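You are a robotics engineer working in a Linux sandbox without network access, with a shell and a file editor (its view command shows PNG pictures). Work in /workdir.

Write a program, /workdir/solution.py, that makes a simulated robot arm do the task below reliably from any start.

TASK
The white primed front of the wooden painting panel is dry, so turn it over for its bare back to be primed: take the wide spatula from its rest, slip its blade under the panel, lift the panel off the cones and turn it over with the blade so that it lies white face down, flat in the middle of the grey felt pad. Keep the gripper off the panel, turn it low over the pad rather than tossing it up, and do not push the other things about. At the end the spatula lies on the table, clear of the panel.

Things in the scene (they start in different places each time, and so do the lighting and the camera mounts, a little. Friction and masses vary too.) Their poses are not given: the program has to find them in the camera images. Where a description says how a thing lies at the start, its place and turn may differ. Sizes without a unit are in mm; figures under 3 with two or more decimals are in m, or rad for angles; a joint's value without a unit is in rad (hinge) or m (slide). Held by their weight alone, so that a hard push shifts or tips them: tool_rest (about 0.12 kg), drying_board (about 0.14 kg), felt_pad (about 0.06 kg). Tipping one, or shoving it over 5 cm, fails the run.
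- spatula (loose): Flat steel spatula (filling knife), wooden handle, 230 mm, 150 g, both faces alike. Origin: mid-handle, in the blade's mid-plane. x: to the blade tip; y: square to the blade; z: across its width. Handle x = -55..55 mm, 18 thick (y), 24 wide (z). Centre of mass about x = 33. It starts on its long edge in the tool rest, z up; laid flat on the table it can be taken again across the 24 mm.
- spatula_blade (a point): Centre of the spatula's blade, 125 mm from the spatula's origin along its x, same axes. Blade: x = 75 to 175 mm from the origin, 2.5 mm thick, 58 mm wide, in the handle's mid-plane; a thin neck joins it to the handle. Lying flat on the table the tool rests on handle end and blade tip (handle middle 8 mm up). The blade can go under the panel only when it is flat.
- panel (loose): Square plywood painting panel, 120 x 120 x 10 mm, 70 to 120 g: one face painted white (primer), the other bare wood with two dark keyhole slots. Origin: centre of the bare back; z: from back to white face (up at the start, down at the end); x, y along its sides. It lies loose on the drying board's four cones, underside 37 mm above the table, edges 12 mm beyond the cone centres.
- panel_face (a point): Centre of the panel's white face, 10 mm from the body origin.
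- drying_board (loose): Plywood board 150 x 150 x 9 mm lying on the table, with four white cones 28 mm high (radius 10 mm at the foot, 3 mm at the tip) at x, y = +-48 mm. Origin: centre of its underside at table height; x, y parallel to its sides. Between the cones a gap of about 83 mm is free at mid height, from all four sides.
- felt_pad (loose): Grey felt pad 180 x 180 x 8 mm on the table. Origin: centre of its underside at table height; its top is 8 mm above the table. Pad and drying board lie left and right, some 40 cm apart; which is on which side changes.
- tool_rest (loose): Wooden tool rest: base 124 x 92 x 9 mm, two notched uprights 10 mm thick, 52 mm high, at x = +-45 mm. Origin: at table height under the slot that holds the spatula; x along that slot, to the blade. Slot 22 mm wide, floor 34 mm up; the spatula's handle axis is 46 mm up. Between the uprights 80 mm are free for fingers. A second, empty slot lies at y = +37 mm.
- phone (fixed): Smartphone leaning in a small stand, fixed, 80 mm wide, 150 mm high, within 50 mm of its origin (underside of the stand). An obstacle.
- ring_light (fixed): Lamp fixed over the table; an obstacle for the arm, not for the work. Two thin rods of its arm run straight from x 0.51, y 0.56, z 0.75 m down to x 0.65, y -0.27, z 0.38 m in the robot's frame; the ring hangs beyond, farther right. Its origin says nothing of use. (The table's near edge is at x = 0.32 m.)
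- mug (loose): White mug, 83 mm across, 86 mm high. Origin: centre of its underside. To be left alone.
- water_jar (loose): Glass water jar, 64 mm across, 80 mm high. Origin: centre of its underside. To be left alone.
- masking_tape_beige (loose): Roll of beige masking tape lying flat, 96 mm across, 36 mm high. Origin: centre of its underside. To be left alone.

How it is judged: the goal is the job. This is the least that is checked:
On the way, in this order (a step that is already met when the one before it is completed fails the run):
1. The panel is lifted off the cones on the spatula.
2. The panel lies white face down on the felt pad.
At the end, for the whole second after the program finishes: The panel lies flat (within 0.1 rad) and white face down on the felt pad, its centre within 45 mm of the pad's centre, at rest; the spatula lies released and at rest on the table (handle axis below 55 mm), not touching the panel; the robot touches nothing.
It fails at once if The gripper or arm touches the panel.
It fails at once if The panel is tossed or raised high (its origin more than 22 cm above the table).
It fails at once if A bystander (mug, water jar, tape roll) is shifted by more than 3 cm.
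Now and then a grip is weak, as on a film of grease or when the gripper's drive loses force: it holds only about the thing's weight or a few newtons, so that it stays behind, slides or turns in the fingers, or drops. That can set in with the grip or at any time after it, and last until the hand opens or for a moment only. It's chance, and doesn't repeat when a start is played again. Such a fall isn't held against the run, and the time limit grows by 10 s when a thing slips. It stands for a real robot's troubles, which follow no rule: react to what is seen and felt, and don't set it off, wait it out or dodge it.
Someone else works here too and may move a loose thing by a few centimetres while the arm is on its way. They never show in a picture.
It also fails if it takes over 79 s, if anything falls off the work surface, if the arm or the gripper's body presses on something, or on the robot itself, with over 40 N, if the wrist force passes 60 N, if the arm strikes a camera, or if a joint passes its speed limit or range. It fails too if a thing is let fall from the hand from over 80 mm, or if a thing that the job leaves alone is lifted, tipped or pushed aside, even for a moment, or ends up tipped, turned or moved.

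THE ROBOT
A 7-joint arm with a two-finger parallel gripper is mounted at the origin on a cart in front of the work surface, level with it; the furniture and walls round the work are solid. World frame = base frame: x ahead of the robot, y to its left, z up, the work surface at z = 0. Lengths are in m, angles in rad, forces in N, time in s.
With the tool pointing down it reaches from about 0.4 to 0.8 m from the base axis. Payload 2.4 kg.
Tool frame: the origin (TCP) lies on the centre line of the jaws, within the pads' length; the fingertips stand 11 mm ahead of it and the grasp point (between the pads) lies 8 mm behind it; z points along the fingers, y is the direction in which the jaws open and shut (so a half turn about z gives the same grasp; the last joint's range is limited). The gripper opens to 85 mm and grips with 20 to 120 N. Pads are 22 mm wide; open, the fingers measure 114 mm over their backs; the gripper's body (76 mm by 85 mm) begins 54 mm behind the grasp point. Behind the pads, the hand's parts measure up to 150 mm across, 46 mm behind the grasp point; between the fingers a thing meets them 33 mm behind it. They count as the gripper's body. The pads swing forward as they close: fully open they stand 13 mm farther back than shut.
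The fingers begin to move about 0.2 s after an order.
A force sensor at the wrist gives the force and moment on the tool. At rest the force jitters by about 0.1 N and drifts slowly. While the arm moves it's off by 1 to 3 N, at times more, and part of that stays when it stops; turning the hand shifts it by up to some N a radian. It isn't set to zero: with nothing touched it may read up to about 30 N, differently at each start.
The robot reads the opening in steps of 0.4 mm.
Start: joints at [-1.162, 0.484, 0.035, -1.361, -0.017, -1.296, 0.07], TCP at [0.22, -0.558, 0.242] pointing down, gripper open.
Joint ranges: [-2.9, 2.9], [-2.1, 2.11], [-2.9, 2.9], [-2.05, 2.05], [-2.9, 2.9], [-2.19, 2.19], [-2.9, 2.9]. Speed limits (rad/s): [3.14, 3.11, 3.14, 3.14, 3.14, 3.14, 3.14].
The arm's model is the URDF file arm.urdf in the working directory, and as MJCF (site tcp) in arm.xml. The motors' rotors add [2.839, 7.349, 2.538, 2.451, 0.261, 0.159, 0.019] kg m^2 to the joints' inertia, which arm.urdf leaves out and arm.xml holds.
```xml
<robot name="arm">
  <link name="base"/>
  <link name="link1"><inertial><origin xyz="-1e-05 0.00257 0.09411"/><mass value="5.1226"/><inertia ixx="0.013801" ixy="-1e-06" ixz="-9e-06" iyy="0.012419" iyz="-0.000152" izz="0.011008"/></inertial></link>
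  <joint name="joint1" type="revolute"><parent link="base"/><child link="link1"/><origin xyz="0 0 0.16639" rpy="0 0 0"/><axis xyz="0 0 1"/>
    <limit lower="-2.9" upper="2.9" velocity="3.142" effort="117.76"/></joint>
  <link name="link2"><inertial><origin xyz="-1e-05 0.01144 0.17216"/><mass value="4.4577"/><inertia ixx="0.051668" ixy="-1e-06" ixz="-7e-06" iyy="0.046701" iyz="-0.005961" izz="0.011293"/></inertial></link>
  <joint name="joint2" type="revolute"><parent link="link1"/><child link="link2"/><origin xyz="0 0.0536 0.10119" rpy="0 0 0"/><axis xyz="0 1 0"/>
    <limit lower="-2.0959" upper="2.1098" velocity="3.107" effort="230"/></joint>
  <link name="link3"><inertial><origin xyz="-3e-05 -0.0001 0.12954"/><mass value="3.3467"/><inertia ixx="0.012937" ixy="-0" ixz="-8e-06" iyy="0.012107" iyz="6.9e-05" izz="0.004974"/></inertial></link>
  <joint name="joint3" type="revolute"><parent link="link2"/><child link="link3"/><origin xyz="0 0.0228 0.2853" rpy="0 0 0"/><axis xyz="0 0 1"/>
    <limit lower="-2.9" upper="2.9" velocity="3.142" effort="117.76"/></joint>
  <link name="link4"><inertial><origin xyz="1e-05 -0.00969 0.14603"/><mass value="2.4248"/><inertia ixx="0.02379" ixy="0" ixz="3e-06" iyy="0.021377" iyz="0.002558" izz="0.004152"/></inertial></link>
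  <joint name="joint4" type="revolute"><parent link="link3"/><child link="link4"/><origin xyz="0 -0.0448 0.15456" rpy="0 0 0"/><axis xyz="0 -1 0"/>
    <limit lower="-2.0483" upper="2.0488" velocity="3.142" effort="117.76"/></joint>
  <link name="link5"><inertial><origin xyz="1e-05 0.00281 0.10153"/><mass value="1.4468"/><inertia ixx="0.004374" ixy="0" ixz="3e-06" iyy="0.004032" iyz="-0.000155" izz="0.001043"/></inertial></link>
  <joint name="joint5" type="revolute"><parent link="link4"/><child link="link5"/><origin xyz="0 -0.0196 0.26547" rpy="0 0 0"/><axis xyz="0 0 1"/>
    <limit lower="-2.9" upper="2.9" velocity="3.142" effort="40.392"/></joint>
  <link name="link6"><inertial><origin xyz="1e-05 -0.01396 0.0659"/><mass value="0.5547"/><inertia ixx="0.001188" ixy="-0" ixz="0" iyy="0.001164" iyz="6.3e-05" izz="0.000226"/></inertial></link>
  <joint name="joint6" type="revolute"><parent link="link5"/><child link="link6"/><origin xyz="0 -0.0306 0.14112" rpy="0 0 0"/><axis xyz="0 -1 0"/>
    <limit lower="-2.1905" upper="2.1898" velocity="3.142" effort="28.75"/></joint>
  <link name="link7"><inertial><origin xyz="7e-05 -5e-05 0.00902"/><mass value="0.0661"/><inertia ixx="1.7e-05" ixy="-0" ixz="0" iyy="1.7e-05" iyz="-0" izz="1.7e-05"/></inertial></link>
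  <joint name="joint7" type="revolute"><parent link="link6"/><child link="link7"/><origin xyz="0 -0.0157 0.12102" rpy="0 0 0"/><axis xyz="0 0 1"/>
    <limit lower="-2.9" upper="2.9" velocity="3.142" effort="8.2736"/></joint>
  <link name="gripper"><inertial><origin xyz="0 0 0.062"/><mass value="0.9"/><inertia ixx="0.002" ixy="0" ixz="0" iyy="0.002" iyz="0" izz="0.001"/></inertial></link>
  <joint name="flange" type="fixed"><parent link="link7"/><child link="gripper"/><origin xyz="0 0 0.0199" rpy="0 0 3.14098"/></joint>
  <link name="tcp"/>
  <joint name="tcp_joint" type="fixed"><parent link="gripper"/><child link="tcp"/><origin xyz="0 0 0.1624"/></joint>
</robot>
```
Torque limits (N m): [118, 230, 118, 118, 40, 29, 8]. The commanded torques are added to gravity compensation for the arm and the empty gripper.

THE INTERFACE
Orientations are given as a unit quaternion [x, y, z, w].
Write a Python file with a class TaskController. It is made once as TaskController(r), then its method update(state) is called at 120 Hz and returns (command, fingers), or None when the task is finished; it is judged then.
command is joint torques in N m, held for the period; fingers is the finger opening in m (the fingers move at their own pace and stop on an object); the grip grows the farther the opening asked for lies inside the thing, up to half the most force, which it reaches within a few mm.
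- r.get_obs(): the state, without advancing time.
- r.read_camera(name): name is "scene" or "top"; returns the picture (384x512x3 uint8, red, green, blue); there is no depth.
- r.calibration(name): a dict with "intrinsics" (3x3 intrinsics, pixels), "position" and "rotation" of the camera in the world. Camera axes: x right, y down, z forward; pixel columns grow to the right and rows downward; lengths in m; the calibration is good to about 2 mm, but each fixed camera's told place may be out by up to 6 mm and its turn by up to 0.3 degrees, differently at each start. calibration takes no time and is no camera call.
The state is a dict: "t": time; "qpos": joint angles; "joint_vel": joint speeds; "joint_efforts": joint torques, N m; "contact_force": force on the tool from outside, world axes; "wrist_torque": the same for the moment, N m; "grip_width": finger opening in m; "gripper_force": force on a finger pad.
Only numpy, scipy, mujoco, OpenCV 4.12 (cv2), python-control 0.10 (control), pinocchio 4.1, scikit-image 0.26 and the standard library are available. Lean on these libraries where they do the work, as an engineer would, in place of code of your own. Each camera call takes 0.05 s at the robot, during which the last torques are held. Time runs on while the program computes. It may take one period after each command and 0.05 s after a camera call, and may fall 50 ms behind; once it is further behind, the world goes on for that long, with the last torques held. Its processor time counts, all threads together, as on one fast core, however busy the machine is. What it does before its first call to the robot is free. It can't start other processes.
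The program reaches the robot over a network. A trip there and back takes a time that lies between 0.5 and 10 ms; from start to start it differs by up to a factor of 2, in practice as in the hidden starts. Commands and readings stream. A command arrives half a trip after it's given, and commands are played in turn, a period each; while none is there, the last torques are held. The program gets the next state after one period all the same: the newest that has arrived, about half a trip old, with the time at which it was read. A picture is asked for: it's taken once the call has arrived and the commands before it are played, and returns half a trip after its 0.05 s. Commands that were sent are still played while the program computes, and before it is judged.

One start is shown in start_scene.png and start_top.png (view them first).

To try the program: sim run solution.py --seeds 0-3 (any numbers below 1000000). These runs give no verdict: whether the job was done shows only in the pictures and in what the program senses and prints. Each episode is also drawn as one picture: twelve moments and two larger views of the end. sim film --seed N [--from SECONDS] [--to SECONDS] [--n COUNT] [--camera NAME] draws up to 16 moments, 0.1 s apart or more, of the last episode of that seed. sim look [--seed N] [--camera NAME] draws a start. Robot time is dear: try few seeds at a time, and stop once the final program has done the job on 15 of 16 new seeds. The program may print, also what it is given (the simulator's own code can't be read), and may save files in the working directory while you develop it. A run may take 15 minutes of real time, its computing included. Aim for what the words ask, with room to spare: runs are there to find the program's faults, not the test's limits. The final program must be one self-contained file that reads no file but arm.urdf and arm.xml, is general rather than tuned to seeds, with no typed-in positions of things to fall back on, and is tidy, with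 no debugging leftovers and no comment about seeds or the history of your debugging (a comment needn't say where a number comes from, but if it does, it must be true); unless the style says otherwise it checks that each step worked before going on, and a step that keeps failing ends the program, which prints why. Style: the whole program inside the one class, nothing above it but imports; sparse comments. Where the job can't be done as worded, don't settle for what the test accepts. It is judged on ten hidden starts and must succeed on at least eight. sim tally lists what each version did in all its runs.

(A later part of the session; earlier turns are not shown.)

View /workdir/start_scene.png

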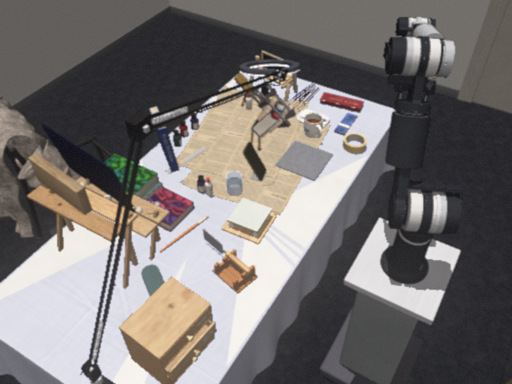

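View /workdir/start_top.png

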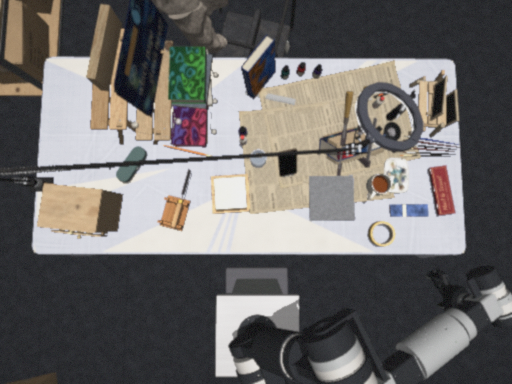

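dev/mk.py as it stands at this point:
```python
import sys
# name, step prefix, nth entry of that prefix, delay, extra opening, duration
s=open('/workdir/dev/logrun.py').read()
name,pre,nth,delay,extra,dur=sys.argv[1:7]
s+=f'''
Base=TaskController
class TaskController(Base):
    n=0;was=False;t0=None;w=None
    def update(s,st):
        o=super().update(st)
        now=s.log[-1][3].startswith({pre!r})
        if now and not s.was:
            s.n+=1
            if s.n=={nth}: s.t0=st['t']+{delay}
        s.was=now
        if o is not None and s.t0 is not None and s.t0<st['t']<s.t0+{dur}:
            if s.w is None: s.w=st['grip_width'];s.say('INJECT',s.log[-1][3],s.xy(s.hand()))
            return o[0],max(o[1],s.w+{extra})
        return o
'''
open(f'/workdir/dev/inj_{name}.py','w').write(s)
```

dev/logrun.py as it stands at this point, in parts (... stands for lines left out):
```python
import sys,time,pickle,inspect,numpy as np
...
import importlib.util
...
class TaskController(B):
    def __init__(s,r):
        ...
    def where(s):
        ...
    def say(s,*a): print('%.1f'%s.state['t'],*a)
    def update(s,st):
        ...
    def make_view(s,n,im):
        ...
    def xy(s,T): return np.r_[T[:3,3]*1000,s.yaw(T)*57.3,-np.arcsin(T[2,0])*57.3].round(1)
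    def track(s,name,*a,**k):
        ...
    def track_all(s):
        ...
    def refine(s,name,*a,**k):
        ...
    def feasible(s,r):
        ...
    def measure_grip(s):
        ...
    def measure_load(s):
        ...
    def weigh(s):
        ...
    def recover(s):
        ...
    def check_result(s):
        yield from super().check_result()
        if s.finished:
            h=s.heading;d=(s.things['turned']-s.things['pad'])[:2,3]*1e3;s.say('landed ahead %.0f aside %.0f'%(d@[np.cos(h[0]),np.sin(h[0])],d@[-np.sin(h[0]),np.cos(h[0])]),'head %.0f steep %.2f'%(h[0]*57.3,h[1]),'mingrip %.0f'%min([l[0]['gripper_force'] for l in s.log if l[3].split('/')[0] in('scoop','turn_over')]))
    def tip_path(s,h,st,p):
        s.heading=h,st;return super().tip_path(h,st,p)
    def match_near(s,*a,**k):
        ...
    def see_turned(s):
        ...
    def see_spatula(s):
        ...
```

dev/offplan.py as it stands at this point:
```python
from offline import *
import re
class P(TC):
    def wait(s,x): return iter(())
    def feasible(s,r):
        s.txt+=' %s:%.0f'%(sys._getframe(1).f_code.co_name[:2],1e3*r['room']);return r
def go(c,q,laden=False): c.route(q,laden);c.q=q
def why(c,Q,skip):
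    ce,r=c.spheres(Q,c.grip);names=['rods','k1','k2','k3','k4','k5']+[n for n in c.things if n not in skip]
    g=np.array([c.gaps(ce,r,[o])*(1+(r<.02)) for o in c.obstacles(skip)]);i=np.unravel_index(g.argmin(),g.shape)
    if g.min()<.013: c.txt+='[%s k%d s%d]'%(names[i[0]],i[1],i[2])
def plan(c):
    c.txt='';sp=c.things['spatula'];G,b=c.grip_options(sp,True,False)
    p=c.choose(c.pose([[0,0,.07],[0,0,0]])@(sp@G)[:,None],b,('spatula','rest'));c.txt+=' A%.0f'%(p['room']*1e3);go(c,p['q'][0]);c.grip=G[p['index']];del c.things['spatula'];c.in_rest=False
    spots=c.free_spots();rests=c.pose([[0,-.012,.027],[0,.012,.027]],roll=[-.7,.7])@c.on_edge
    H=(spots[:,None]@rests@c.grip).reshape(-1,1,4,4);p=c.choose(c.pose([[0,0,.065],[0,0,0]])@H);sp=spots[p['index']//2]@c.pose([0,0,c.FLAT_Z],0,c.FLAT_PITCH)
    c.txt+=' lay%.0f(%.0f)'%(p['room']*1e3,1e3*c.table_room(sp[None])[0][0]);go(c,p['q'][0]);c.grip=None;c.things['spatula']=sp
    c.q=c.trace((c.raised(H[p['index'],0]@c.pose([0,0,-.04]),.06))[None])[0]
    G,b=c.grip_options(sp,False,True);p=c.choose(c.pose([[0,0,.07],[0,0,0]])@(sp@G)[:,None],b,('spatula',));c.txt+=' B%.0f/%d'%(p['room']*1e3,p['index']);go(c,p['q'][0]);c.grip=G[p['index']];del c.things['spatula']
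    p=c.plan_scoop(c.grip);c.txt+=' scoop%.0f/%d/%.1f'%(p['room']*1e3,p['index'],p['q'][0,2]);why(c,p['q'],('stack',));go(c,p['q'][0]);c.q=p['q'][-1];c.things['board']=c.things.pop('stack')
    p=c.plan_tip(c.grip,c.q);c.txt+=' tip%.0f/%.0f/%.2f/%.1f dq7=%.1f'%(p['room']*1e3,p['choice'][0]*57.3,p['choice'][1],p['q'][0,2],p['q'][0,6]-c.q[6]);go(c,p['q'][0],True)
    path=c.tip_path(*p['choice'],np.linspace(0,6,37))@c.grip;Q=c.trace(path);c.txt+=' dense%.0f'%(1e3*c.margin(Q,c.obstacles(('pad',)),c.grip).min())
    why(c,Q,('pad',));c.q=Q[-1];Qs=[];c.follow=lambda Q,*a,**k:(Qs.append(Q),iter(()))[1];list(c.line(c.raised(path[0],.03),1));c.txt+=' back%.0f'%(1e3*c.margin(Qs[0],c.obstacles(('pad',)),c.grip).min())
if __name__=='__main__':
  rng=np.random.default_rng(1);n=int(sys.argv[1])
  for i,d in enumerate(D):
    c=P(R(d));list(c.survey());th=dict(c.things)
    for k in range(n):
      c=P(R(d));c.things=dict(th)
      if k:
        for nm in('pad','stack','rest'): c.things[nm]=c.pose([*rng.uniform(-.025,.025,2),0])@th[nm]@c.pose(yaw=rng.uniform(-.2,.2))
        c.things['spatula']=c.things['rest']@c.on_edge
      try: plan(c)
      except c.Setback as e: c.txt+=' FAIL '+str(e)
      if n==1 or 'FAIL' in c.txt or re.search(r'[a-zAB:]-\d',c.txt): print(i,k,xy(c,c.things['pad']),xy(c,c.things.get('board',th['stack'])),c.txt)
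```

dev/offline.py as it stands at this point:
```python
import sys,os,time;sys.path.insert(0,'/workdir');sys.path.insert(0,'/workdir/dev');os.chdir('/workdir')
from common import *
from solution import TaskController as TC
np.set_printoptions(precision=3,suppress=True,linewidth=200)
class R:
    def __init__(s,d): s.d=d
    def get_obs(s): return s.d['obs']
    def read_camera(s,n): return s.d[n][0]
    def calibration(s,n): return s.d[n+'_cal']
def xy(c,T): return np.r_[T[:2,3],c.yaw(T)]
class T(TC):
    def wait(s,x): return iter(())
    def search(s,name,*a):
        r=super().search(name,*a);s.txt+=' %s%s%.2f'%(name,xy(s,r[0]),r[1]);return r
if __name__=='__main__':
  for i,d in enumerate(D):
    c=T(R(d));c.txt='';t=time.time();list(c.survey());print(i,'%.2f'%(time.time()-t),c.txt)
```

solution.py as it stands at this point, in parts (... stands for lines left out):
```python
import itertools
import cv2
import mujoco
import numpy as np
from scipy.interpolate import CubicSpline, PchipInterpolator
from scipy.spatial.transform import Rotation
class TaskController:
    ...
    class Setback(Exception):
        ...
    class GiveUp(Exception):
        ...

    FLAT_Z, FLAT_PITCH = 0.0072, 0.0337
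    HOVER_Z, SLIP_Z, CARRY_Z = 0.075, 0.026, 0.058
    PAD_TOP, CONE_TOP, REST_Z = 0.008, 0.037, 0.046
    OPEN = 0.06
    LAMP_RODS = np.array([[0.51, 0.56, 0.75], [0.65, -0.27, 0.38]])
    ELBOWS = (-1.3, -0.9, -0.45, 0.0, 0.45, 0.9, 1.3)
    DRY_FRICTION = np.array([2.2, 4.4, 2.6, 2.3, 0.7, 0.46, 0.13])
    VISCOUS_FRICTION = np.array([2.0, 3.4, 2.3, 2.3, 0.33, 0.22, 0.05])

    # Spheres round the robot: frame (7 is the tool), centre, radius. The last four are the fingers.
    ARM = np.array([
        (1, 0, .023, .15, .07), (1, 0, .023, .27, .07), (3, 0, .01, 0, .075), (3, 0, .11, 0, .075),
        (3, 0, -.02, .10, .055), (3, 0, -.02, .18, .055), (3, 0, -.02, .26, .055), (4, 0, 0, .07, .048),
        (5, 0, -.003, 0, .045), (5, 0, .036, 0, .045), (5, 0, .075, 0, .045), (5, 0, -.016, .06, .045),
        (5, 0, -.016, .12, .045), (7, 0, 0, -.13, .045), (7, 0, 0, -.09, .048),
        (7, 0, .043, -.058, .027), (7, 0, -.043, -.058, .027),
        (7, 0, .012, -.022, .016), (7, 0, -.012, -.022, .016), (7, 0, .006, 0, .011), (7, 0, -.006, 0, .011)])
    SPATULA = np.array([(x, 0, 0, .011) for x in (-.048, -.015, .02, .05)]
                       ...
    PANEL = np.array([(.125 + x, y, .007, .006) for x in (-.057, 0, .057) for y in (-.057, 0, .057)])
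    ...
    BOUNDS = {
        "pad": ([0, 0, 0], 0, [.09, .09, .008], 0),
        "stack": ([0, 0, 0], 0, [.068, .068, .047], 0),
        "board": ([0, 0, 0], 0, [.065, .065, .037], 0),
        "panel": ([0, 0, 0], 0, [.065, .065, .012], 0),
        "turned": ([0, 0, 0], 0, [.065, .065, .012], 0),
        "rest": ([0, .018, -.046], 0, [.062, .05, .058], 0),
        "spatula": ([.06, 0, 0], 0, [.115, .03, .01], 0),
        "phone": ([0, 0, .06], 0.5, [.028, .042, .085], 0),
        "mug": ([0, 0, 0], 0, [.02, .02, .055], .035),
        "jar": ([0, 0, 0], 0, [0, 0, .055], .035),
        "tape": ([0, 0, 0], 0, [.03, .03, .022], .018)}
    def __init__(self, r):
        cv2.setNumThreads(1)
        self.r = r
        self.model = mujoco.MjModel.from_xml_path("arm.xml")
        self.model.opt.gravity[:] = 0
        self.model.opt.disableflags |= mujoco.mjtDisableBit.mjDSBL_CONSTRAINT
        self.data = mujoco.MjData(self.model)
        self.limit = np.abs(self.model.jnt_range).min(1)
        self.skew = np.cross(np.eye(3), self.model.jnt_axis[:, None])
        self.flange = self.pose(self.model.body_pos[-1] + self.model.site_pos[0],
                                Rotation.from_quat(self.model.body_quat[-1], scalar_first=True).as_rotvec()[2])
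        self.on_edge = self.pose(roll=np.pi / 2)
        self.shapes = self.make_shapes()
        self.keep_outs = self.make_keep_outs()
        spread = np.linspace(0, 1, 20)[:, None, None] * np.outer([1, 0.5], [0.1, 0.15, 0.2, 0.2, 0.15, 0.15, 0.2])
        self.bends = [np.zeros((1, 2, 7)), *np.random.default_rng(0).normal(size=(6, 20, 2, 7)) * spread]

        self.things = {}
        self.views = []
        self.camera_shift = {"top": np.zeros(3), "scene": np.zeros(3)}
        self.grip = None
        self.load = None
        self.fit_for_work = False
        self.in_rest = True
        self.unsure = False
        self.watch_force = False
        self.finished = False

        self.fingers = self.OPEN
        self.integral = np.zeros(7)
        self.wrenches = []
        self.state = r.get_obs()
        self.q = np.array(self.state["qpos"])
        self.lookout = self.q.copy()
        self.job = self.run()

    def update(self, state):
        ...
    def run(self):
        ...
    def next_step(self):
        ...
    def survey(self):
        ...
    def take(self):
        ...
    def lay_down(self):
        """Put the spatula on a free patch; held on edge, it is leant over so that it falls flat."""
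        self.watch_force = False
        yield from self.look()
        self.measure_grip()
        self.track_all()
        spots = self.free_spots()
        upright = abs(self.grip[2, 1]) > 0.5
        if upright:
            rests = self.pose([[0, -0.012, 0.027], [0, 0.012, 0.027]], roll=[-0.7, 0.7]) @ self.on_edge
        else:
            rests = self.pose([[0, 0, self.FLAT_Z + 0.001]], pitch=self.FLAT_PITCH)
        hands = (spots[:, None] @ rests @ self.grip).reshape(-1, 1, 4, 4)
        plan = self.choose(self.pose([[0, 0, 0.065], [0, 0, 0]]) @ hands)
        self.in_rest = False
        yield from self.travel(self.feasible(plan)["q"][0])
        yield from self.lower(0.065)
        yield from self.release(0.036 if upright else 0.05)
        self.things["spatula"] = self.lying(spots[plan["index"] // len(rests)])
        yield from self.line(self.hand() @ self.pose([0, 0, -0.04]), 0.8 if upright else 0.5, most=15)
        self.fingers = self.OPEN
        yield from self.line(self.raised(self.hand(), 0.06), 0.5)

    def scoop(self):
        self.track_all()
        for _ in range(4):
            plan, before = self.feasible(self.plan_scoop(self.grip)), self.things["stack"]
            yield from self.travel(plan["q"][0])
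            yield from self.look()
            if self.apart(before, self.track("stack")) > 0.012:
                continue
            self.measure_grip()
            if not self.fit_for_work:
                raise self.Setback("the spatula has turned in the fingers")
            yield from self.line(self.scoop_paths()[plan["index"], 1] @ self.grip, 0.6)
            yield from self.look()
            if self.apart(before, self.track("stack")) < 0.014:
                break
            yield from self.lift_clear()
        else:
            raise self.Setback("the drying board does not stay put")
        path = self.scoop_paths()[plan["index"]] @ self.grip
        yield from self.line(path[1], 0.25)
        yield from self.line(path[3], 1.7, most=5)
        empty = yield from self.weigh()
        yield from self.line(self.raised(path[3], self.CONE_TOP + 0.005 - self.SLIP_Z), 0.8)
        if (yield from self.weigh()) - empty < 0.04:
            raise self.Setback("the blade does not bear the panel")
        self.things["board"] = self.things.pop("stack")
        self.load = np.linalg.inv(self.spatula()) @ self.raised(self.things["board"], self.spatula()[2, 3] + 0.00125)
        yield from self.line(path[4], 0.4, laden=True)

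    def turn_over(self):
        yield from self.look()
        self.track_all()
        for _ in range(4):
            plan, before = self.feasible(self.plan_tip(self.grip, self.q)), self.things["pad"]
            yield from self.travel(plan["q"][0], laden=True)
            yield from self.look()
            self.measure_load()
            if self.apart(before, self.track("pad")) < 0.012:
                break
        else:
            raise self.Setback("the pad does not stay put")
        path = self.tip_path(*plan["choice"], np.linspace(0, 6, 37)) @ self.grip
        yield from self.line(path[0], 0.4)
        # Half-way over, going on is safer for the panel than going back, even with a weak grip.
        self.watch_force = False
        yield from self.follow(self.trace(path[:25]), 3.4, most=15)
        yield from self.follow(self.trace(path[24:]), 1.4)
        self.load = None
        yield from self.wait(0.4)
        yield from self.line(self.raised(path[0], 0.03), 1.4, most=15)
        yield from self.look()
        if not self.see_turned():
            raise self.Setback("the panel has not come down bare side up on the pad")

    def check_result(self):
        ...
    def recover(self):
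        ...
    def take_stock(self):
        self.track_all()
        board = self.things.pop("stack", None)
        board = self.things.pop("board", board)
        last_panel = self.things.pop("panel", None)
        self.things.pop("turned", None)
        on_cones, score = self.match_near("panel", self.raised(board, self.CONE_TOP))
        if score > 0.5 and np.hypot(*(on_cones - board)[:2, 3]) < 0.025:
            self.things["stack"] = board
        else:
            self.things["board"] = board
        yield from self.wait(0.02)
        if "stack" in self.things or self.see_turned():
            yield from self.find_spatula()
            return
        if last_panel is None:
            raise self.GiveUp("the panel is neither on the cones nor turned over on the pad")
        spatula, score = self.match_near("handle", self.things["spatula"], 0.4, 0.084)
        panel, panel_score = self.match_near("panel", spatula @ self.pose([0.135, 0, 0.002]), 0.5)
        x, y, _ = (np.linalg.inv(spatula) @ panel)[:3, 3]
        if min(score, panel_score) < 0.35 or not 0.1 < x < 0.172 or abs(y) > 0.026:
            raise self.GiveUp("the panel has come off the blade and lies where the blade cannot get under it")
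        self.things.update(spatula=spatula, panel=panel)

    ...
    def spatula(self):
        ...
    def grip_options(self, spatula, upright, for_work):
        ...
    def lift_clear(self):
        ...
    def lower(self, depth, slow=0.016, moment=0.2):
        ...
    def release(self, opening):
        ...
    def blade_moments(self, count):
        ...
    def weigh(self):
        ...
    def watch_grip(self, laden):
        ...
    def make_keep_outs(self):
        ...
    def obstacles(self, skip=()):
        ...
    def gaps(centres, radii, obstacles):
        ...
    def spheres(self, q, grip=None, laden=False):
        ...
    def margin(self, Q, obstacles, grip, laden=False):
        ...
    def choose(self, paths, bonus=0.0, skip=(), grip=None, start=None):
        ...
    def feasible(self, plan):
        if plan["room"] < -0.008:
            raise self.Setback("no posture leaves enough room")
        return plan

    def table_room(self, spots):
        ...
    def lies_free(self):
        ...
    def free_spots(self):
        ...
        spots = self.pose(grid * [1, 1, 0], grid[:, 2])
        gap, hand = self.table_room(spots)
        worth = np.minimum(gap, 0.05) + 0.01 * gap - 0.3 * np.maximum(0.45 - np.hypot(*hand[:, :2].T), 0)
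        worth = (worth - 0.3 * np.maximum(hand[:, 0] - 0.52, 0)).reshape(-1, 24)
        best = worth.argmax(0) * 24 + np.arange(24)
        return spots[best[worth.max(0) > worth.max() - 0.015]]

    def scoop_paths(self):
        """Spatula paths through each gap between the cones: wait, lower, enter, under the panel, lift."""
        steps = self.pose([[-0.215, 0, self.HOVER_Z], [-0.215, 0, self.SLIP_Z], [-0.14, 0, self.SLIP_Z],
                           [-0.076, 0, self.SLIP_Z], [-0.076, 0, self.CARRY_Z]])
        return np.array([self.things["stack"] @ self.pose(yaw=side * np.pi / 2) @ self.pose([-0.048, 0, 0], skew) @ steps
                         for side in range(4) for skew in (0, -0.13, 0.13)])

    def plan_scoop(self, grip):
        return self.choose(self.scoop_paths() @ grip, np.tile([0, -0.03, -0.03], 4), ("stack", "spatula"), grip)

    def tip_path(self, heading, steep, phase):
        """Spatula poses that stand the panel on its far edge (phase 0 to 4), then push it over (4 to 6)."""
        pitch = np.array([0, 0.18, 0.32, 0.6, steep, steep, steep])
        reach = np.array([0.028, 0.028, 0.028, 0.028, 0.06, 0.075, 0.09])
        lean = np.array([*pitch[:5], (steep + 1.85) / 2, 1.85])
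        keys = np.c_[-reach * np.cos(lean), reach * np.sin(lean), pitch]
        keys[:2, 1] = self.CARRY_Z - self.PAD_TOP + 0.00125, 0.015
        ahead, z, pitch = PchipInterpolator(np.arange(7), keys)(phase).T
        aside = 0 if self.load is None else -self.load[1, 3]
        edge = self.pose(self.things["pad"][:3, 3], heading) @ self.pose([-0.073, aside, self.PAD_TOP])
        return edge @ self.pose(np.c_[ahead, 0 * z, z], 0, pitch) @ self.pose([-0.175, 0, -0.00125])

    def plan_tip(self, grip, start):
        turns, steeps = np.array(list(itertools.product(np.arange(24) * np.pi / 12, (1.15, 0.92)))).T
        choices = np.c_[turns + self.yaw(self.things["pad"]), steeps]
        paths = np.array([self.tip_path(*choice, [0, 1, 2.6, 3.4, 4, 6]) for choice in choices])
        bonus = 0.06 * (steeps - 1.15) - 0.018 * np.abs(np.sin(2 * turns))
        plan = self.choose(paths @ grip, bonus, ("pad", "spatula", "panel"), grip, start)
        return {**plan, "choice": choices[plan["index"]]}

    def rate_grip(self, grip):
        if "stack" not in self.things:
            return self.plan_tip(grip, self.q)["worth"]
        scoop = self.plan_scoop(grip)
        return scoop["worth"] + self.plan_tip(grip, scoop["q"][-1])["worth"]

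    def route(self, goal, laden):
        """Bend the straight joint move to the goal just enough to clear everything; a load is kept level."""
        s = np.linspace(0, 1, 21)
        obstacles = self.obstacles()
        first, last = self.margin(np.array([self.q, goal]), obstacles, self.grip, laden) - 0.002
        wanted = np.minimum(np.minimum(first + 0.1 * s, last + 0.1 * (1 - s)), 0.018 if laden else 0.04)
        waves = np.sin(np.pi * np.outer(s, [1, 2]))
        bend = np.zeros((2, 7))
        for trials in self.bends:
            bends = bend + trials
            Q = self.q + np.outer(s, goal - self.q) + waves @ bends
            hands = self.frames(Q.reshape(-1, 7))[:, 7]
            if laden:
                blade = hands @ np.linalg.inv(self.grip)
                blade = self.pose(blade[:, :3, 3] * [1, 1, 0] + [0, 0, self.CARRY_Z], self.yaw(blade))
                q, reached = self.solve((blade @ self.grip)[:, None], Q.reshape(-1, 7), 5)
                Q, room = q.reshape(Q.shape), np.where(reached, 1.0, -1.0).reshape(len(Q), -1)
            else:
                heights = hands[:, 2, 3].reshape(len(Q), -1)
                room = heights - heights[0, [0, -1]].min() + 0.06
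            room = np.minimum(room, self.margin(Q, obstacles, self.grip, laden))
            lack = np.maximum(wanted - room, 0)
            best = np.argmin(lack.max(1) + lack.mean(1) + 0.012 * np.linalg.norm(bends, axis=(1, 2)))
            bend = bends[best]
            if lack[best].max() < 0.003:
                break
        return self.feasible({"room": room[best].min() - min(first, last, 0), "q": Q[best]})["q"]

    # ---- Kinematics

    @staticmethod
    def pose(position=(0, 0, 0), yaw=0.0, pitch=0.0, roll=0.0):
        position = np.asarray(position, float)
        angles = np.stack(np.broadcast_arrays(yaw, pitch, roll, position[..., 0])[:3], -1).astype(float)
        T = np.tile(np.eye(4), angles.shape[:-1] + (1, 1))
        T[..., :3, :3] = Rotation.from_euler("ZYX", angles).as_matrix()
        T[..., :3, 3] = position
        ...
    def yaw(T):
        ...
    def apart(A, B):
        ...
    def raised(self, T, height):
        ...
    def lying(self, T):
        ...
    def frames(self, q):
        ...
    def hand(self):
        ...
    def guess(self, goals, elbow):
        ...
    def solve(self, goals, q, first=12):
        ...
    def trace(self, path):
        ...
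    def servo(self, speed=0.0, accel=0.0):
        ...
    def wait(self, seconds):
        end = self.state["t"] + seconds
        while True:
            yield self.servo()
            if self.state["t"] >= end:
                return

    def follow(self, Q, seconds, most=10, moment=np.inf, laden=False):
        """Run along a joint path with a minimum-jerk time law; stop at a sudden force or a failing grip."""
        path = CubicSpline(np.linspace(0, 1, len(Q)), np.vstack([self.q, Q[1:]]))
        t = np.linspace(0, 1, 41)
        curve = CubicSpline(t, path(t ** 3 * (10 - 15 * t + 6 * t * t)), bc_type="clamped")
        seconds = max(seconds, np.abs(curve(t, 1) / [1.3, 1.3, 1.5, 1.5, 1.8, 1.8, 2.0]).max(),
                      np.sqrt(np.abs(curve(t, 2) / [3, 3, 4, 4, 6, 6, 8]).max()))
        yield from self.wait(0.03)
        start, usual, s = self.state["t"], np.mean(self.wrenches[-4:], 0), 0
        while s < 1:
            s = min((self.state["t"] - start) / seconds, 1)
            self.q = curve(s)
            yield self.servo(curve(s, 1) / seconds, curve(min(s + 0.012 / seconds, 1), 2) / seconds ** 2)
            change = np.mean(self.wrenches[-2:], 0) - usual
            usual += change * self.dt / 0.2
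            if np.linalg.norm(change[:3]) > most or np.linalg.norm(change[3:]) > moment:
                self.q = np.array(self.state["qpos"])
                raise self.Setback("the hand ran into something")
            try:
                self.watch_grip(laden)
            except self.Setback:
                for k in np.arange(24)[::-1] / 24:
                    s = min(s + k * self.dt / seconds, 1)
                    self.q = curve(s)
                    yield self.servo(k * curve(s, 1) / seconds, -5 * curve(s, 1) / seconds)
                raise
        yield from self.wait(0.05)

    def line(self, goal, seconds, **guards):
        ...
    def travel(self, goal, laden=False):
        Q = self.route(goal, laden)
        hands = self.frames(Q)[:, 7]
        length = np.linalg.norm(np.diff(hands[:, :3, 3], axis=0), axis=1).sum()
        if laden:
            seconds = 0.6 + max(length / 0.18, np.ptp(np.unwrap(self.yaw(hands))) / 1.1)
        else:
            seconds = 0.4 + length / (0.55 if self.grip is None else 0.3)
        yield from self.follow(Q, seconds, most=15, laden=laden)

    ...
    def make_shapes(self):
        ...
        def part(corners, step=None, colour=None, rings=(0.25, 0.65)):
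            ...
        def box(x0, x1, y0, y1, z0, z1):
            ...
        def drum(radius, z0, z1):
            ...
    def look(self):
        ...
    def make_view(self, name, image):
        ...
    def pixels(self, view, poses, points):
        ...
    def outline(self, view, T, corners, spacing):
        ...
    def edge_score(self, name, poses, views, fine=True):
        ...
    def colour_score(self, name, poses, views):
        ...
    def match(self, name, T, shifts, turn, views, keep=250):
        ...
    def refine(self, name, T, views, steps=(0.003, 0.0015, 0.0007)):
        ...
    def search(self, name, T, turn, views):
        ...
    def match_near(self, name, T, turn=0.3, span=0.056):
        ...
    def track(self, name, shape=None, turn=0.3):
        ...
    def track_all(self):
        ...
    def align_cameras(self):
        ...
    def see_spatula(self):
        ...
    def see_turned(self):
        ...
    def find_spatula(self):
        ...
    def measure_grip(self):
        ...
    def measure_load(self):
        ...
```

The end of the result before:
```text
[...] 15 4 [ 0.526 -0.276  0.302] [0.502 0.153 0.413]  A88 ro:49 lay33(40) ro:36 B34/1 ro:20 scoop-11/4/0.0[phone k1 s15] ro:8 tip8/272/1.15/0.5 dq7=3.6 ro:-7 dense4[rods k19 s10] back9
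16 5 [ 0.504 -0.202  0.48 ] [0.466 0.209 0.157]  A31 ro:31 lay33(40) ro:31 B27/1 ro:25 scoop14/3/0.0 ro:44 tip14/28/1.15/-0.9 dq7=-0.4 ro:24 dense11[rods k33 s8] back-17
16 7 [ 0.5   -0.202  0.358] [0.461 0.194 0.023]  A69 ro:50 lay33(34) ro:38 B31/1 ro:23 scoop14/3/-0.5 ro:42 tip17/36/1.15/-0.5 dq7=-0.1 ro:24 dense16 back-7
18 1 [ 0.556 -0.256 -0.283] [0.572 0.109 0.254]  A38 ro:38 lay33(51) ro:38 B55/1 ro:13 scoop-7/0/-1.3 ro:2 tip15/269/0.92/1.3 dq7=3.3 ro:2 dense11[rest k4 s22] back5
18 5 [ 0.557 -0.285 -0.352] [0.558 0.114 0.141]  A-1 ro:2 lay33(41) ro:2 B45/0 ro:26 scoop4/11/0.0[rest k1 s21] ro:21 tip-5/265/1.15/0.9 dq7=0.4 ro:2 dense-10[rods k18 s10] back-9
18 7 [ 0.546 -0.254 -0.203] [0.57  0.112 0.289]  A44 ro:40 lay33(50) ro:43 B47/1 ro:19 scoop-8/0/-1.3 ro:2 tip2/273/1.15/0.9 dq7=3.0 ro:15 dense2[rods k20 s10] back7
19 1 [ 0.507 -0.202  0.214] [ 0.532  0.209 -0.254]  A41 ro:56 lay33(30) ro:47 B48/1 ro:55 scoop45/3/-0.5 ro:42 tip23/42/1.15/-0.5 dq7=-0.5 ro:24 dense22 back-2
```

```bash
cd /workdir; python - <<'E'
s=open('solution.py').read()
def rep(a,b):
    global s
    assert s.count(a)==1,a
    s=s.replace(a,b)
def block(a,b,new):
    global s
    i=s.index(a);j=s.index(b,i);s=s[:i]+new+s[j:]
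block("    def scoop_paths","    def rate_grip",'''    def scoop_paths(self):
        """Spatula paths through each gap between the cones: hover, five poses sliding in, lift.

        The blade may enter askew; it passes the middle of the gap and ends square under the panel.
        """
        done = np.array([0, 0, 0.25, 0.5, 0.75, 1, 1])
        steps = self.pose(np.c_[-0.215 + 0.139 * done, 0 * done, [self.HOVER_Z, *[self.SLIP_Z] * 5, self.CARRY_Z]])
        return np.array([self.things["stack"] @ self.pose(yaw=side * np.pi / 2)
                         @ self.pose([-0.048, 0, 0], skew * (1 - done ** 2)) @ steps
                         for side in range(4) for skew in self.SKEWS])

    def plan_scoop(self, grip):
        bonus = np.tile(-0.1 * np.abs(self.SKEWS), 4)
        return self.choose(self.scoop_paths() @ grip, bonus, ("stack", "spatula"), grip)

    def tip_path(self, heading, steep, nearer, phase):
        """Spatula poses that stand the panel on its far edge (phase 0 to 4), then push it over (4 to 6)."""
        pitch = np.array([0, 0.18, 0.32, 0.6, steep, steep, steep])
        reach = np.array([0.028, 0.028, 0.028, 0.028, 0.06, 0.075, 0.09])
        lean = np.array([*pitch[:5], (steep + 1.85) / 2, 1.85])
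        keys = np.c_[-reach * np.cos(lean), reach * np.sin(lean), pitch]
        keys[:2, 1] = self.CARRY_Z - self.PAD_TOP + 0.00125, 0.015
        ahead, z, pitch = PchipInterpolator(np.arange(7), keys)(phase).T
        aside = 0 if self.load is None else -self.load[1, 3]
        edge = self.pose(self.things["pad"][:3, 3] - [nearer, 0, 0], heading) @ self.pose([-0.073, aside, self.PAD_TOP])
        return edge @ self.pose(np.c_[ahead, 0 * z, z], 0, pitch) @ self.pose([-0.175, 0, -0.00125])

    def plan_tip(self, grip, start):
        """Tip square to the pad, steeply and on its centre, giving up a little of each where room is short."""
        styles = (1.15, 0), (0.92, 0), (1.15, 0.012)
        turn, steep, nearer = np.array([(k * np.pi / 12, *style) for k in range(24) for style in styles]).T
        choices = np.c_[turn + self.yaw(self.things["pad"]), steep, nearer]
        paths = np.array([self.tip_path(*choice, [0, 1, 2.6, 3.4, 4, 6]) for choice in choices])
        bonus = 0.06 * (steep - 1.15) - 1.2 * nearer - 0.018 * np.abs(np.sin(2 * turn))
        plan = self.choose(paths @ grip, bonus, ("pad", "spatula", "panel"), grip, start)
        return {**plan, "choice": choices[plan["index"]]}

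''')
rep("    DRY_FRICTION =","    SKEWS = (0.0, -0.13, 0.13, -0.26, 0.26)\n    DRY_FRICTION =")
rep("self.line(path[3], 1.7, most=5)","self.follow(self.trace(path[1:6]), 1.7, most=5)")
rep("self.raised(path[3], self.CONE_TOP","self.raised(path[5], self.CONE_TOP")
rep("self.line(path[4], 0.4, laden=True)","self.line(path[6], 0.5, laden=True)")
rep('''        yield from self.line(path[0], 0.4)
''','''        yield from self.line(path[0], 0.4)
        back = self.trace(self.raised(path[:1], 0.03))[0]
''')
rep('''        yield from self.line(self.raised(path[0], 0.03), 1.4, most=15)
        yield from self.look()
''','''        self.things["turned"] = self.raised(self.things["pad"], self.PAD_TOP)
        yield from self.travel(back)
        yield from self.look()
''')
rep('''        self.track_all()
        found, score = self.match_near("turned"''','''        self.track_all()
        self.things.pop("turned", None)
        found, score = self.match_near("turned"''')
rep('''        self.things.pop("turned", None)
        on_cones''','''        on_cones''')
rep('''            self.things["stack"] = board
''','''            self.things["stack"] = board
            self.things.pop("turned", None)
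''')
rep('''plan["room"] < -0.008''','''plan["room"] < -0.015''')
rep('''            if np.linalg.norm(change[:3]) > most or np.linalg.norm(change[3:]) > moment:
''','''            held_back = np.abs(self.q - self.state["qpos"])[:4].max() > 0.012
            if held_back or np.linalg.norm(change[:3]) > most or np.linalg.norm(change[3:]) > moment:
''')
rep("the hand ran into something","the robot ran into something")
open('solution.py','w').write(s)
s=open('dev/logrun.py').read()
s=s.replace("def tip_path(s,h,st,p):\n        s.heading=h,st;return super().tip_path(h,st,p)","def tip_path(s,h,st,n,p):\n        s.heading=h,st+n;return super().tip_path(h,st,n,p)").replace("steep %.2f","steep %.3f")
s+='''    def plan_scoop(s,g):
        r=super().plan_scoop(g)
        if r['index']%5 and s.grip is not None: s.say('skew',r['index'])
        return r
'''
open('dev/logrun.py','w').write(s)
s=open('dev/offplan.py').read()
i=s.index("c.q=Q[-1];Qs");j=s.index("if __name__")
s=s[:i]+"b=c.trace(c.raised(path[:1],.03))[0];c.q=Q[-1];c.things['turned']=c.raised(c.things['pad'],.008);go(c,b)\n"+s[j:]
open('dev/offplan.py','w').write(s)
E
cd dev; OMP_NUM_THREADS=1 python offplan.py 1 | cut -d']' -f3- | cut -c35- & OMP_NUM_THREADS=1 python offplan.py 8 > off8.txt; wait; cat off8.txt
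```

```text
ro:34 scoop14/8/-0.5 ro:28 tip20/261/1.15/0.9 dq7=4.2 ro:-12 dense15 ro:34
ro:43 scoop28/15/0.0 ro:37 tip65/86/1.15/-0.5 dq7=-3.4 ro:24 dense64 ro:43
ro:56 scoop30/15/-0.5 ro:51 tip45/104/1.15/0.0 dq7=-3.0 ro:21 dense45 ro:40
ro:38 scoop14/15/-0.5 ro:46 tip32/111/1.15/0.0 dq7=-3.0 ro:20 dense32 ro:12
ro:54 scoop31/15/-0.5 ro:47 tip42/97/1.15/-0.5 dq7=-3.3 ro:24 dense38 ro:43
ro:50 scoop14/5/0.0 ro:49 tip41/257/1.15/0.0 dq7=3.4 ro:20 dense33 ro:39
o:42 scoop47/15/-0.9 ro:49 tip24/98/1.15/0.5 dq7=-2.2 ro:20 dense24 ro:10
ro:51 scoop34/0/-1.3 ro:41 tip37/268/1.15/0.0 dq7=2.0 ro:20 dense31 ro:55
ro:57 scoop43/15/0.0 ro:57 tip53/91/1.15/0.0 dq7=3.2 ro:24 dense53 ro:40
ro:46 scoop14/15/0.0 ro:48 tip22/80/1.15/0.0 dq7=3.1 ro:18 dense19 ro:41
ro:38 scoop37/5/0.0 ro:42 tip49/259/1.15/0.0 dq7=-3.2 ro:24 dense49 ro:57
ro:57 scoop35/6/-0.5 ro:43 tip40/274/1.15/-0.5 dq7=3.0 ro:20 dense40 ro:40
ro:55 scoop74/5/-0.5 ro:53 tip41/269/1.15/-0.5 dq7=3.3 ro:24 dense37 ro:60
ro:57 scoop51/5/0.0 ro:46 tip50/257/1.15/0.0 dq7=-2.9 ro:24 dense49 ro:41
ro:20 scoop23/5/-0.5 ro:34 tip34/267/1.15/0.0 dq7=3.4 ro:24 dense33 ro:52
ro:52 scoop28/8/0.0 ro:41 tip18/270/1.15/0.5 dq7=3.6 ro:15 dense13[rods k19 s10] ro:42
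ro:26 scoop16/5/0.0 ro:42 tip38/258/1.15/0.5 dq7=3.7 ro:19 dense27 ro:47
ro:38 scoop14/5/0.0 ro:38 tip50/57/1.15/-0.5 dq7=-0.6 ro:24 dense49 ro:42
ro:21 scoop35/16/0.0 ro:38 tip15/260/1.15/0.9 dq7=0.4 ro:3 dense8[rods k18 s10] ro:27
ro:55 scoop43/5/-0.5 ro:48 tip21/271/1.15/0.0 dq7=3.3 ro:20 dense20 ro:52
ro:55 scoop48/15/-0.5 ro:59 tip64/102/1.15/0.0 dq7=-3.0 ro:24 dense64 ro:38
ro:56 scoop56/15/-0.9 ro:44 tip68/100/1.15/-0.5 dq7=-2.7 ro:20 dense68 ro:41
ro:56 scoop56/5/-0.5 ro:44 tip32/258/1.15/0.9 dq7=3.8 ro:7 dense32 ro:39
ro:57 scoop31/5/0.0 ro:47 tip50/260/1.15/0.0 dq7=-3.0 ro:24 dense49 ro:42
0 0 [ 0.522 -0.254  0.105] [0.532 0.118 0.153]  A90 ro:42 lay33(31) ro:40 B52/1 ro:34 scoop14/8/-0.5 ro:28 tip20/261/1.15/0.9 dq7=4.2 ro:-12 dense15 ro:34
0 3 [ 0.507 -0.266  0.205] [0.521 0.117 0.345]  A90 ro:42 lay33(31) ro:44 B34/1 ro:43 scoop1/8/-0.5[phone k2 s15] ro:11 tip20/267/1.15/0.5 dq7=4.1 ro:-1 dense15 ro:38
0 4 [ 0.511 -0.271  0.293] [0.532 0.099 0.203]  A90 ro:49 lay33(32) ro:49 B47/1 ro:32 scoop9/8/-0.5[phone k3 s15] ro:14 tip20/272/1.15/0.5 dq7=3.9 ro:-2 dense13[rest k3 s22] ro:33
0 6 [ 0.523 -0.253  0.206] [0.514 0.134 0.226]  A86 ro:54 lay33(33) ro:38 B45/1 ro:56 scoop12/6/-0.5[phone k2 s15] ro:21 tip20/267/1.15/0.9 dq7=4.2 ro:-6 dense17 ro:34
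2 1 [0.433 0.249 0.162] [ 0.49  -0.16   0.087]  A-5 ro:2 lay33(41) ro:2 B55/1 ro:56 scoop23/15/-0.5 ro:51 tip44/99/1.15/-0.5 dq7=-3.2 ro:19 dense42 ro:43
2 5 [0.458 0.274 0.257] [ 0.49  -0.156  0.233]  A-16 ro:2 lay33(43) ro:2 B50/1 ro:56 scoop36/15/-0.5 ro:42 tip55/105/1.15/0.0 dq7=-2.8 ro:20 dense55 ro:39
2 6 [0.445 0.271 0.201] [ 0.493 -0.151 -0.137]  A-11 ro:2 lay33(50) ro:2 B55/1 ro:56 scoop47/15/-0.5 ro:51 tip70/102/1.15/-0.5 dq7=-3.4 ro:19 dense69 ro:42
18 5 [ 0.557 -0.285 -0.352] [0.558 0.114 0.141]  A-1 ro:2 lay33(41) ro:2 B45/0 ro:26 scoop47/18/0.0 ro:47 tip4/265/1.15/0.9 dq7=0.3 ro:2 dense0[rods k18 s10] ro:16
```

```bash
cd /workdir; python - <<'E'
s=open('solution.py').read()
def rep(a,b):
    global s
    assert s.count(a)==1,a
    s=s.replace(a,b)
def block(a,b,new):
    global s
    i=s.index(a);j=s.index(b,i);s=s[:i]+new+s[j:]
block("    def rate_grip","    # ---- Kinematics",'''    def rate_grip(self, grip):
        """How well the rest of the job would go with this grip."""
        if "stack" not in self.things:
            return self.plan_tip(grip, self.q)["worth"]
        scoop = self.plan_scoop(grip)
        tip = self.plan_tip(grip, scoop["q"][-1])
        carry = self.route(scoop["q"][-1], tip["q"][0], grip, True, ("stack", "spatula"))
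        return scoop["worth"] + tip["worth"] + 2 * min(carry["room"], 0.015)

    def route(self, start, goal, grip, laden, skip=()):
        """Bend the straight joint move to the goal just enough to clear everything; a load is kept level."""
        s = np.linspace(0, 1, 21)
        obstacles = self.obstacles(skip)
        first, last = self.margin(np.array([start, goal]), obstacles, grip, laden) - 0.002
        wanted = np.minimum(np.minimum(first + 0.1 * s, last + 0.1 * (1 - s)), 0.018 if laden else 0.04)
        waves = np.sin(np.pi * np.outer(s, [1, 2]))
        bend = np.zeros((2, 7))
        for trials in self.bends:
            bends = bend + trials
            Q = start + np.outer(s, goal - start) + waves @ bends
            hands = self.frames(Q.reshape(-1, 7))[:, 7]
            if laden:
                blade = hands @ np.linalg.inv(grip)
                blade = self.pose(blade[:, :3, 3] * [1, 1, 0] + [0, 0, self.CARRY_Z], self.yaw(blade))
                q, reached = self.solve((blade @ grip)[:, None], Q.reshape(-1, 7), 5)
                Q, room = q.reshape(Q.shape), np.where(reached, 1.0, -1.0).reshape(len(Q), -1)
            else:
                heights = hands[:, 2, 3].reshape(len(Q), -1)
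                room = heights - heights[0, [0, -1]].min() + 0.06
            room = np.minimum(room, self.margin(Q, obstacles, grip, laden))
            lack, overlap = np.maximum(wanted - room, 0), np.maximum(np.minimum(wanted, 0.01) - room, 0)
            best = np.argmin(lack.max(1) + lack.mean(1) + 3 * overlap.max(1) + 0.012 * np.linalg.norm(bends, axis=(1, 2)))
            bend = bends[best]
            if lack[best].max() < 0.003:
                break
        return {"room": room[best].min() - min(first, last, 0), "q": Q[best]}

''')
rep("Q = self.route(goal, laden)","Q = self.feasible(self.route(self.q, goal, self.grip, laden))[\"q\"]")
rep("size=(6, 20, 2, 7)","size=(10, 20, 2, 7)")
open('solution.py','w').write(s)
s=open('dev/offplan.py').read()
s=s.replace("c.route(q,laden)","c.feasible(c.route(c.q,q,c.grip,laden))").replace("      try: plan(c)","      t=time.time()\n      try: plan(c)").replace("c.txt)\n","c.txt,'%.1f'%(time.time()-t))\n")
open('dev/offplan.py','w').write(s)
E
cd dev; OMP_NUM_THREADS=1 python offplan.py 1 | cut -d']' -f3- | cut -c35- & OMP_NUM_THREADS=1 python offplan.py 8 > off8.txt; wait; cat off8.txt
```

```text
go:34 scoop14/8/-0.5 go:28 tip20/261/1.15/0.9 dq7=4.2 go:9 dense15 go:35 1.0
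go:43 scoop28/15/0.0 go:37 tip65/86/1.15/-0.5 dq7=-3.4 go:24 dense64 go:43 0.6
go:56 scoop30/15/-0.5 go:51 tip45/104/1.15/0.0 dq7=-3.0 go:21 dense45 go:40 1.0
go:38 scoop14/15/-0.5 go:46 tip32/111/1.15/0.0 dq7=-3.0 go:20 dense32 go:12 0.8
go:54 scoop31/15/-0.5 go:47 tip42/97/1.15/-0.5 dq7=-3.3 go:24 dense38 go:43 0.7
go:50 scoop14/5/0.0 go:49 tip41/257/1.15/0.0 dq7=3.4 go:20 dense33 go:39 0.7
o:42 scoop47/15/-0.9 go:49 tip24/98/1.15/0.5 dq7=-2.2 go:20 dense24 go:10 0.8
go:51 scoop34/0/-1.3 go:41 tip37/268/1.15/0.0 dq7=2.0 go:20 dense31 go:55 0.8
go:57 scoop43/15/0.0 go:57 tip53/91/1.15/0.0 dq7=3.2 go:24 dense53 go:40 0.9
go:46 scoop14/15/0.0 go:48 tip22/80/1.15/0.0 dq7=3.1 go:18 dense19 go:41 0.7
go:38 scoop37/5/0.0 go:42 tip49/259/1.15/0.0 dq7=-3.2 go:24 dense49 go:57 0.7
go:57 scoop35/6/-0.5 go:43 tip40/274/1.15/-0.5 dq7=3.0 go:20 dense40 go:40 0.8
go:55 scoop74/5/-0.5 go:53 tip41/269/1.15/-0.5 dq7=3.3 go:24 dense37 go:60 0.9
go:57 scoop51/5/0.0 go:46 tip50/257/1.15/0.0 dq7=-2.9 go:24 dense49 go:41 1.1
go:20 scoop23/5/-0.5 go:34 tip34/267/1.15/0.0 dq7=3.4 go:24 dense33 go:52 0.9
go:52 scoop28/8/0.0 go:41 tip18/270/1.15/0.5 dq7=3.6 go:17 dense13[rods k19 s10] go:42 1.0
go:26 scoop16/5/0.0 go:42 tip38/258/1.15/0.5 dq7=3.7 go:18 dense27 go:47 1.2
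go:38 scoop14/5/0.0 go:38 tip50/57/1.15/-0.5 dq7=-0.6 go:24 dense49 go:42 0.9
go:21 scoop35/16/0.0 go:38 tip15/260/1.15/0.9 dq7=0.4 go:3 dense8[rods k18 s10] go:27 1.1
go:55 scoop43/5/-0.5 go:48 tip21/271/1.15/0.0 dq7=3.3 go:20 dense20 go:52 1.1
go:55 scoop48/15/-0.5 go:59 tip64/102/1.15/0.0 dq7=-3.0 go:24 dense64 go:38 1.2
go:56 scoop56/15/-0.9 go:44 tip68/100/1.15/-0.5 dq7=-2.7 go:20 dense68 go:41 0.9
go:56 scoop56/5/-0.5 go:44 tip32/258/1.15/0.9 dq7=3.8 go:16 dense32 go:39 1.3
go:57 scoop31/5/0.0 go:47 tip50/260/1.15/0.0 dq7=-3.0 go:24 dense49 go:42 1.1
0 4 [ 0.511 -0.271  0.293] [0.532 0.099 0.203]  A90 go:49 lay33(32) go:49 B47/1 go:32 scoop9/8/-0.5[phone k3 s15] go:14 tip20/272/1.15/0.5 dq7=3.9 go:-1 dense13[rest k3 s22] go:33 0.9
2 1 [0.433 0.249 0.162] [ 0.49  -0.16   0.087]  A-5 go:2 lay33(41) go:2 B55/1 go:56 scoop23/15/-0.5 go:51 tip44/99/1.15/-0.5 dq7=-3.2 go:19 dense42 go:43 0.7
2 5 [0.458 0.274 0.257] [ 0.49  -0.156  0.233]  A-16 go:2 lay33(43) go:2 B50/1 go:56 scoop36/15/-0.5 go:42 tip55/105/1.15/0.0 dq7=-2.8 go:20 dense55 go:39 1.0
2 6 [0.445 0.271 0.201] [ 0.493 -0.151 -0.137]  A-11 go:2 lay33(50) go:2 B55/1 go:56 scoop47/15/-0.5 go:51 tip70/102/1.15/-0.5 dq7=-3.4 go:19 dense69 go:42 1.0
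18 5 [ 0.557 -0.285 -0.352] [0.558 0.114 0.141]  A-1 go:2 lay33(41) go:2 B45/0 go:26 scoop47/18/0.0 go:47 tip4/265/1.15/0.9 dq7=0.3 go:2 dense0[rods k18 s10] go:16 0.7
```

```bash
cd /workdir; python - <<'E'
s=open('solution.py').read()
a='''        end = self.state["t"] + seconds
        while True:
            yield self.servo()
            if self.state["t"] >= end:
                return
'''
b='''        """Hold still. The last torque is halved, so that friction holds the arm while the program computes."""
        end = self.state["t"] + seconds
        while self.state["t"] < end:
            yield self.servo()
        yield 0.5 * self.servo()
'''
assert a in s
open('solution.py','w').write(s.replace(a,b))
E
sim run dev/logrun.py --seeds 14-19 | grep -v drawn
cd dev; python mk.py A lay_down/travel 1 0.9 0.008 0.6; python mk.py E lay_down/travel 1 1.1 0.008 0.6;  python mk.py F take/lift_clear 2 0.4 0.0008 0.5; cd ..
for p in "A 8" "E 11" "F 12"; do set -- $p; sim run dev/inj_$1.py --seeds $2; done
```

```text
seed 14: ran (47.87 s, 1.97 s of it while the program computed)
  peaks (forces smoothed over 0.04 s; joint_speed as a share of its limit): {'wrist_N': 17.29, 'joint_speed': 0.62}
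  printed:
    log 448152375
    28.3 weight 0.108
    33.3 load [118.1  -1.3   1.3 -90.    0. ] 0.56
    turn_over: the robot ran into something
    40.1 RECOVER
    40.1 recovered {'turned': array([ 471.7, -168.3,    8. ,   11.5,   -0. ])} False
    Done: the panel lies bare side up, 3 mm from the pad's centre.
    46.0 landed ahead -3 aside -0 head 267 steep 1.150 mingrip 59
seed 15: ran (50.9 s, 2.67 s of it while the program computed)
  peaks (forces smoothed over 0.04 s; joint_speed as a share of its limit): {'wrist_N': 18.73, 'joint_speed': 0.63}
  printed:
    log 448152336
    23.0 skew 8
    29.4 weight 0.117
    35.1 load [120.   -4.    1.3 -90.    0. ] 0.56
    Done: the panel lies bare side up, 18 mm from the pad's centre.
    49.0 landed ahead 4 aside -17 head 270 steep 1.162 mingrip 59
seed 16: ran (50.58 s, 2.17 s of it while the program computed)
  peaks (forces smoothed over 0.04 s; joint_speed as a share of its limit): {'wrist_N': 20.46, 'joint_speed': 0.63}; upsets: ['felt_pad was moved 20 mm at 2.3 s']
  printed:
    log 448152595
    22.7 MOVED pad [ 484.6 -209.6    0.    18.    -0. ] [ 504.1 -212.6    0.    17.3   -0. ]
    29.0 weight 0.077
    34.7 load [121.7  -3.6   1.3 -88.2   0. ] 0.68
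    Done: the panel lies bare side up, 2 mm from the pad's centre.
    48.9 landed ahead -2 aside -1 head 257 steep 1.150 mingrip 58
seed 17: ran (49.43 s, 2.03 s of it while the program computed)
  peaks (forces smoothed over 0.04 s; joint_speed as a share of its limit): {'wrist_N': 15.61, 'joint_speed': 0.63}
  printed:
    log 448152362
    28.9 weight 0.093
    33.8 load [117.6   0.6   1.3 -92.8   0. ] 0.65
    Done: the panel lies bare side up, 4 mm from the pad's centre.
    47.5 landed ahead 3 aside 2 head 57 steep 1.150 mingrip 59
seed 18: ran (70.22 s, 2.25 s of it while the program computed)
  peaks (forces smoothed over 0.04 s; joint_speed as a share of its limit): {'wrist_N': 23.58, 'joint_speed': 0.53}; upsets: ['felt_pad was moved 35 mm at 2.8 s']
  printed:
    log 587697661
    take: the grip has gone weak
    7.9 RECOVER
    9.7 recovered {'stack': array([557.3, 111.1,   0. ,   5.7,  -0. ]), 'spatula': array([457.4, 439.6,  46. ,  -6.3,  -0. ])} True
    take: the grip has gone weak
    15.0 RECOVER
    16.8 recovered {'stack': array([557.3, 111.1,   0. ,   5.7,  -0. ]), 'spatula': array([458.4, 441.6,  46. ,  -5.8,  -0. ])} True
    take: the grip has gone weak
    22.1 RECOVER
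    23.9 recovered {'stack': array([557.3, 111.1,   0. ,   5.7,  -0. ]), 'spatula': array([458.4, 445.6,  46. ,  -5.3,  -0. ])} True
    24.1 tight take 1 room 0.012 [ 0.81  0.71  0.   -1.32 -0.   -1.11  0.91]
    24.1 tight travel None room 0.012 [ 0.81  0.7   0.   -1.33  0.   -1.11  0.91]
    30.3 MOVED pad [ 542.1 -260.6    0.    -9.3   -0. ] [ 570.9 -243.6    0.    -9.9   -0. ]
    30.3 tight travel None room 0.012 [ 0.81  0.71  0.   -1.32  0.   -1.11  0.91]
    37.2 tight travel None room 0.002 [ 0.09  0.93 -0.45 -1.26  0.32 -1.74  1.44]
    38.9 track spatula [ 440.   -56.6    7.2 -105.     1.9] moved 3.0 0.44
    43.1 skew 16
    50.0 weight 0.103
    50.9 tight turn_over 57 room 0.000 [-0.86  0.73  1.3  -1.99 -0.84 -1.11  2.3 ]
    50.9 tight travel None room 0.002 [ 0.43  0.65  0.   -1.59 -0.04 -0.92  1.93]
    53.5 load [126.4   4.8   1.3  87.3   0. ] 0.58
    59.5 tight travel None room 0.009 [-1.26  1.03  1.3  -1.31  0.12 -1.66  1.43]
    Done: the panel lies bare side up, 6 mm from the pad's centre.
    68.4 landed ahead -1 aside -6 head 275 steep 1.150 mingrip 58
seed 19: ran (48.63 s, 1.88 s of it while the program computed)
  peaks (forces smoothed over 0.04 s; joint_speed as a share of its limit): {'wrist_N': 17.84, 'joint_speed': 0.62}
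  printed:
    log 597962864
    29.0 weight 0.071
    33.7 load [118.    1.1   1.3 -90.    0. ] 0.58
    Done: the panel lies bare side up, 4 mm from the pad's centre.
    46.9 landed ahead 3 aside -3 head 271 steep 1.150 mingrip 59
6 run
seed 8: ran (59.28 s, 2.67 s of it while the program computed)
  peaks (forces smoothed over 0.04 s; joint_speed as a share of its limit): {'wrist_N': 17.34, 'joint_speed': 0.63}; upsets: ['felt_pad was moved 16 mm at 3.2 s']
  printed:
    log 826736111
    9.3 MOVED pad [517.2 204.9   0.    1.4  -0. ] [525.7 218.2   0.    1.7  -0. ]
    10.2 INJECT lay_down/travel/follow [472.7 278.1  92.5 -11.4   7.1]
    lay_down: the spatula has dropped
    11.3 RECOVER
    16.1 recovered {'spatula': array([411.8, 111.2,   7.2, -42.8,   1.9]), 'stack': array([ 506.2, -225.3,    0. ,   -1.3,   -0. ])} False
    16.3 tight take 3 room 0.006 [ 0.65  0.49 -0.45 -1.9   0.28 -0.82  0.8 ]
    39.7 weight 0.071
    44.8 load [124.    0.    1.2  90.    0. ] 0.49
    Done: the panel lies bare side up, 6 mm from the pad's centre.
    57.5 landed ahead 1 aside -6 head 92 steep 1.150 mingrip 59
seed 8 drawn, picture: /workdir/pics/film_43_8.png
1 run
seed 11: ran (68.83 s, 2.62 s of it while the program computed)
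  peaks (forces smoothed over 0.04 s; joint_speed as a share of its limit): {'wrist_N': 17.44, 'joint_speed': 0.62}
  printed:
    log 835716
    take: the grip has gone weak
    8.2 RECOVER
    10.0 recovered {'stack': array([540.3, 176.5,   0. ,  -0.4,  -0. ]), 'spatula': array([514. , 361.8,  46. , -28.1,  -0. ])} True
    16.7 INJECT lay_down/travel/follow [495.9 366.8 155.2   4.8  -3.5]
    lay_down: the spatula has dropped
    17.8 RECOVER
    23.3 recovered {'spatula': array([510.1, 323.5,  16. ,  68.1,  -0. ]), 'stack': array([540.3, 176.5,   0. ,  -0.4,  -0. ])} False
    23.5 tight take 9 room -0.003 [ 0.6   0.61  0.   -1.56 -0.   -0.96 -0.58]
    31.7 tight travel None room 0.012 [ 0.6   0.63 -0.   -1.57  0.   -0.94 -0.61]
    37.6 track spatula [518.2  -0.8   7.2 150.7   1.9] moved 12.4 0.48
    43.0 skew 6
    49.0 weight 0.078
    53.7 load [129.6 -11.4   1.3 -89.    0. ] 0.63
    Done: the panel lies bare side up, 2 mm from the pad's centre.
    67.0 landed ahead -2 aside 0 head 274 steep 1.150 mingrip 59
seed 11 drawn, picture: /workdir/pics/film_44_11.png
1 run
seed 12: ran (56.81 s, 2.22 s of it while the program computed)
  peaks (forces smoothed over 0.04 s; joint_speed as a share of its limit): {'wrist_N': 18.52, 'joint_speed': 0.62}
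  printed:
    log 234807866
    20.7 INJECT take/lift_clear/line/follow [467.   53.   41.6 -15.   -0. ]
    take: the grip has gone weak
    21.1 RECOVER
    24.4 recovered {'stack': array([428.3, 244. ,   0. ,  16.4,  -0. ]), 'spatula': array([439. ,  60.5,   7.2, -15. ,   1.9])} False
    36.9 weight 0.110
    42.0 load [123.    3.    1.3 -88.6   0. ] 0.58
    Done: the panel lies bare side up, 2 mm from the pad's centre.
    55.1 landed ahead -1 aside -2 head 269 steep 1.150 mingrip 59
seed 12 drawn, picture: /workdir/pics/film_45_12.png
1 run
```

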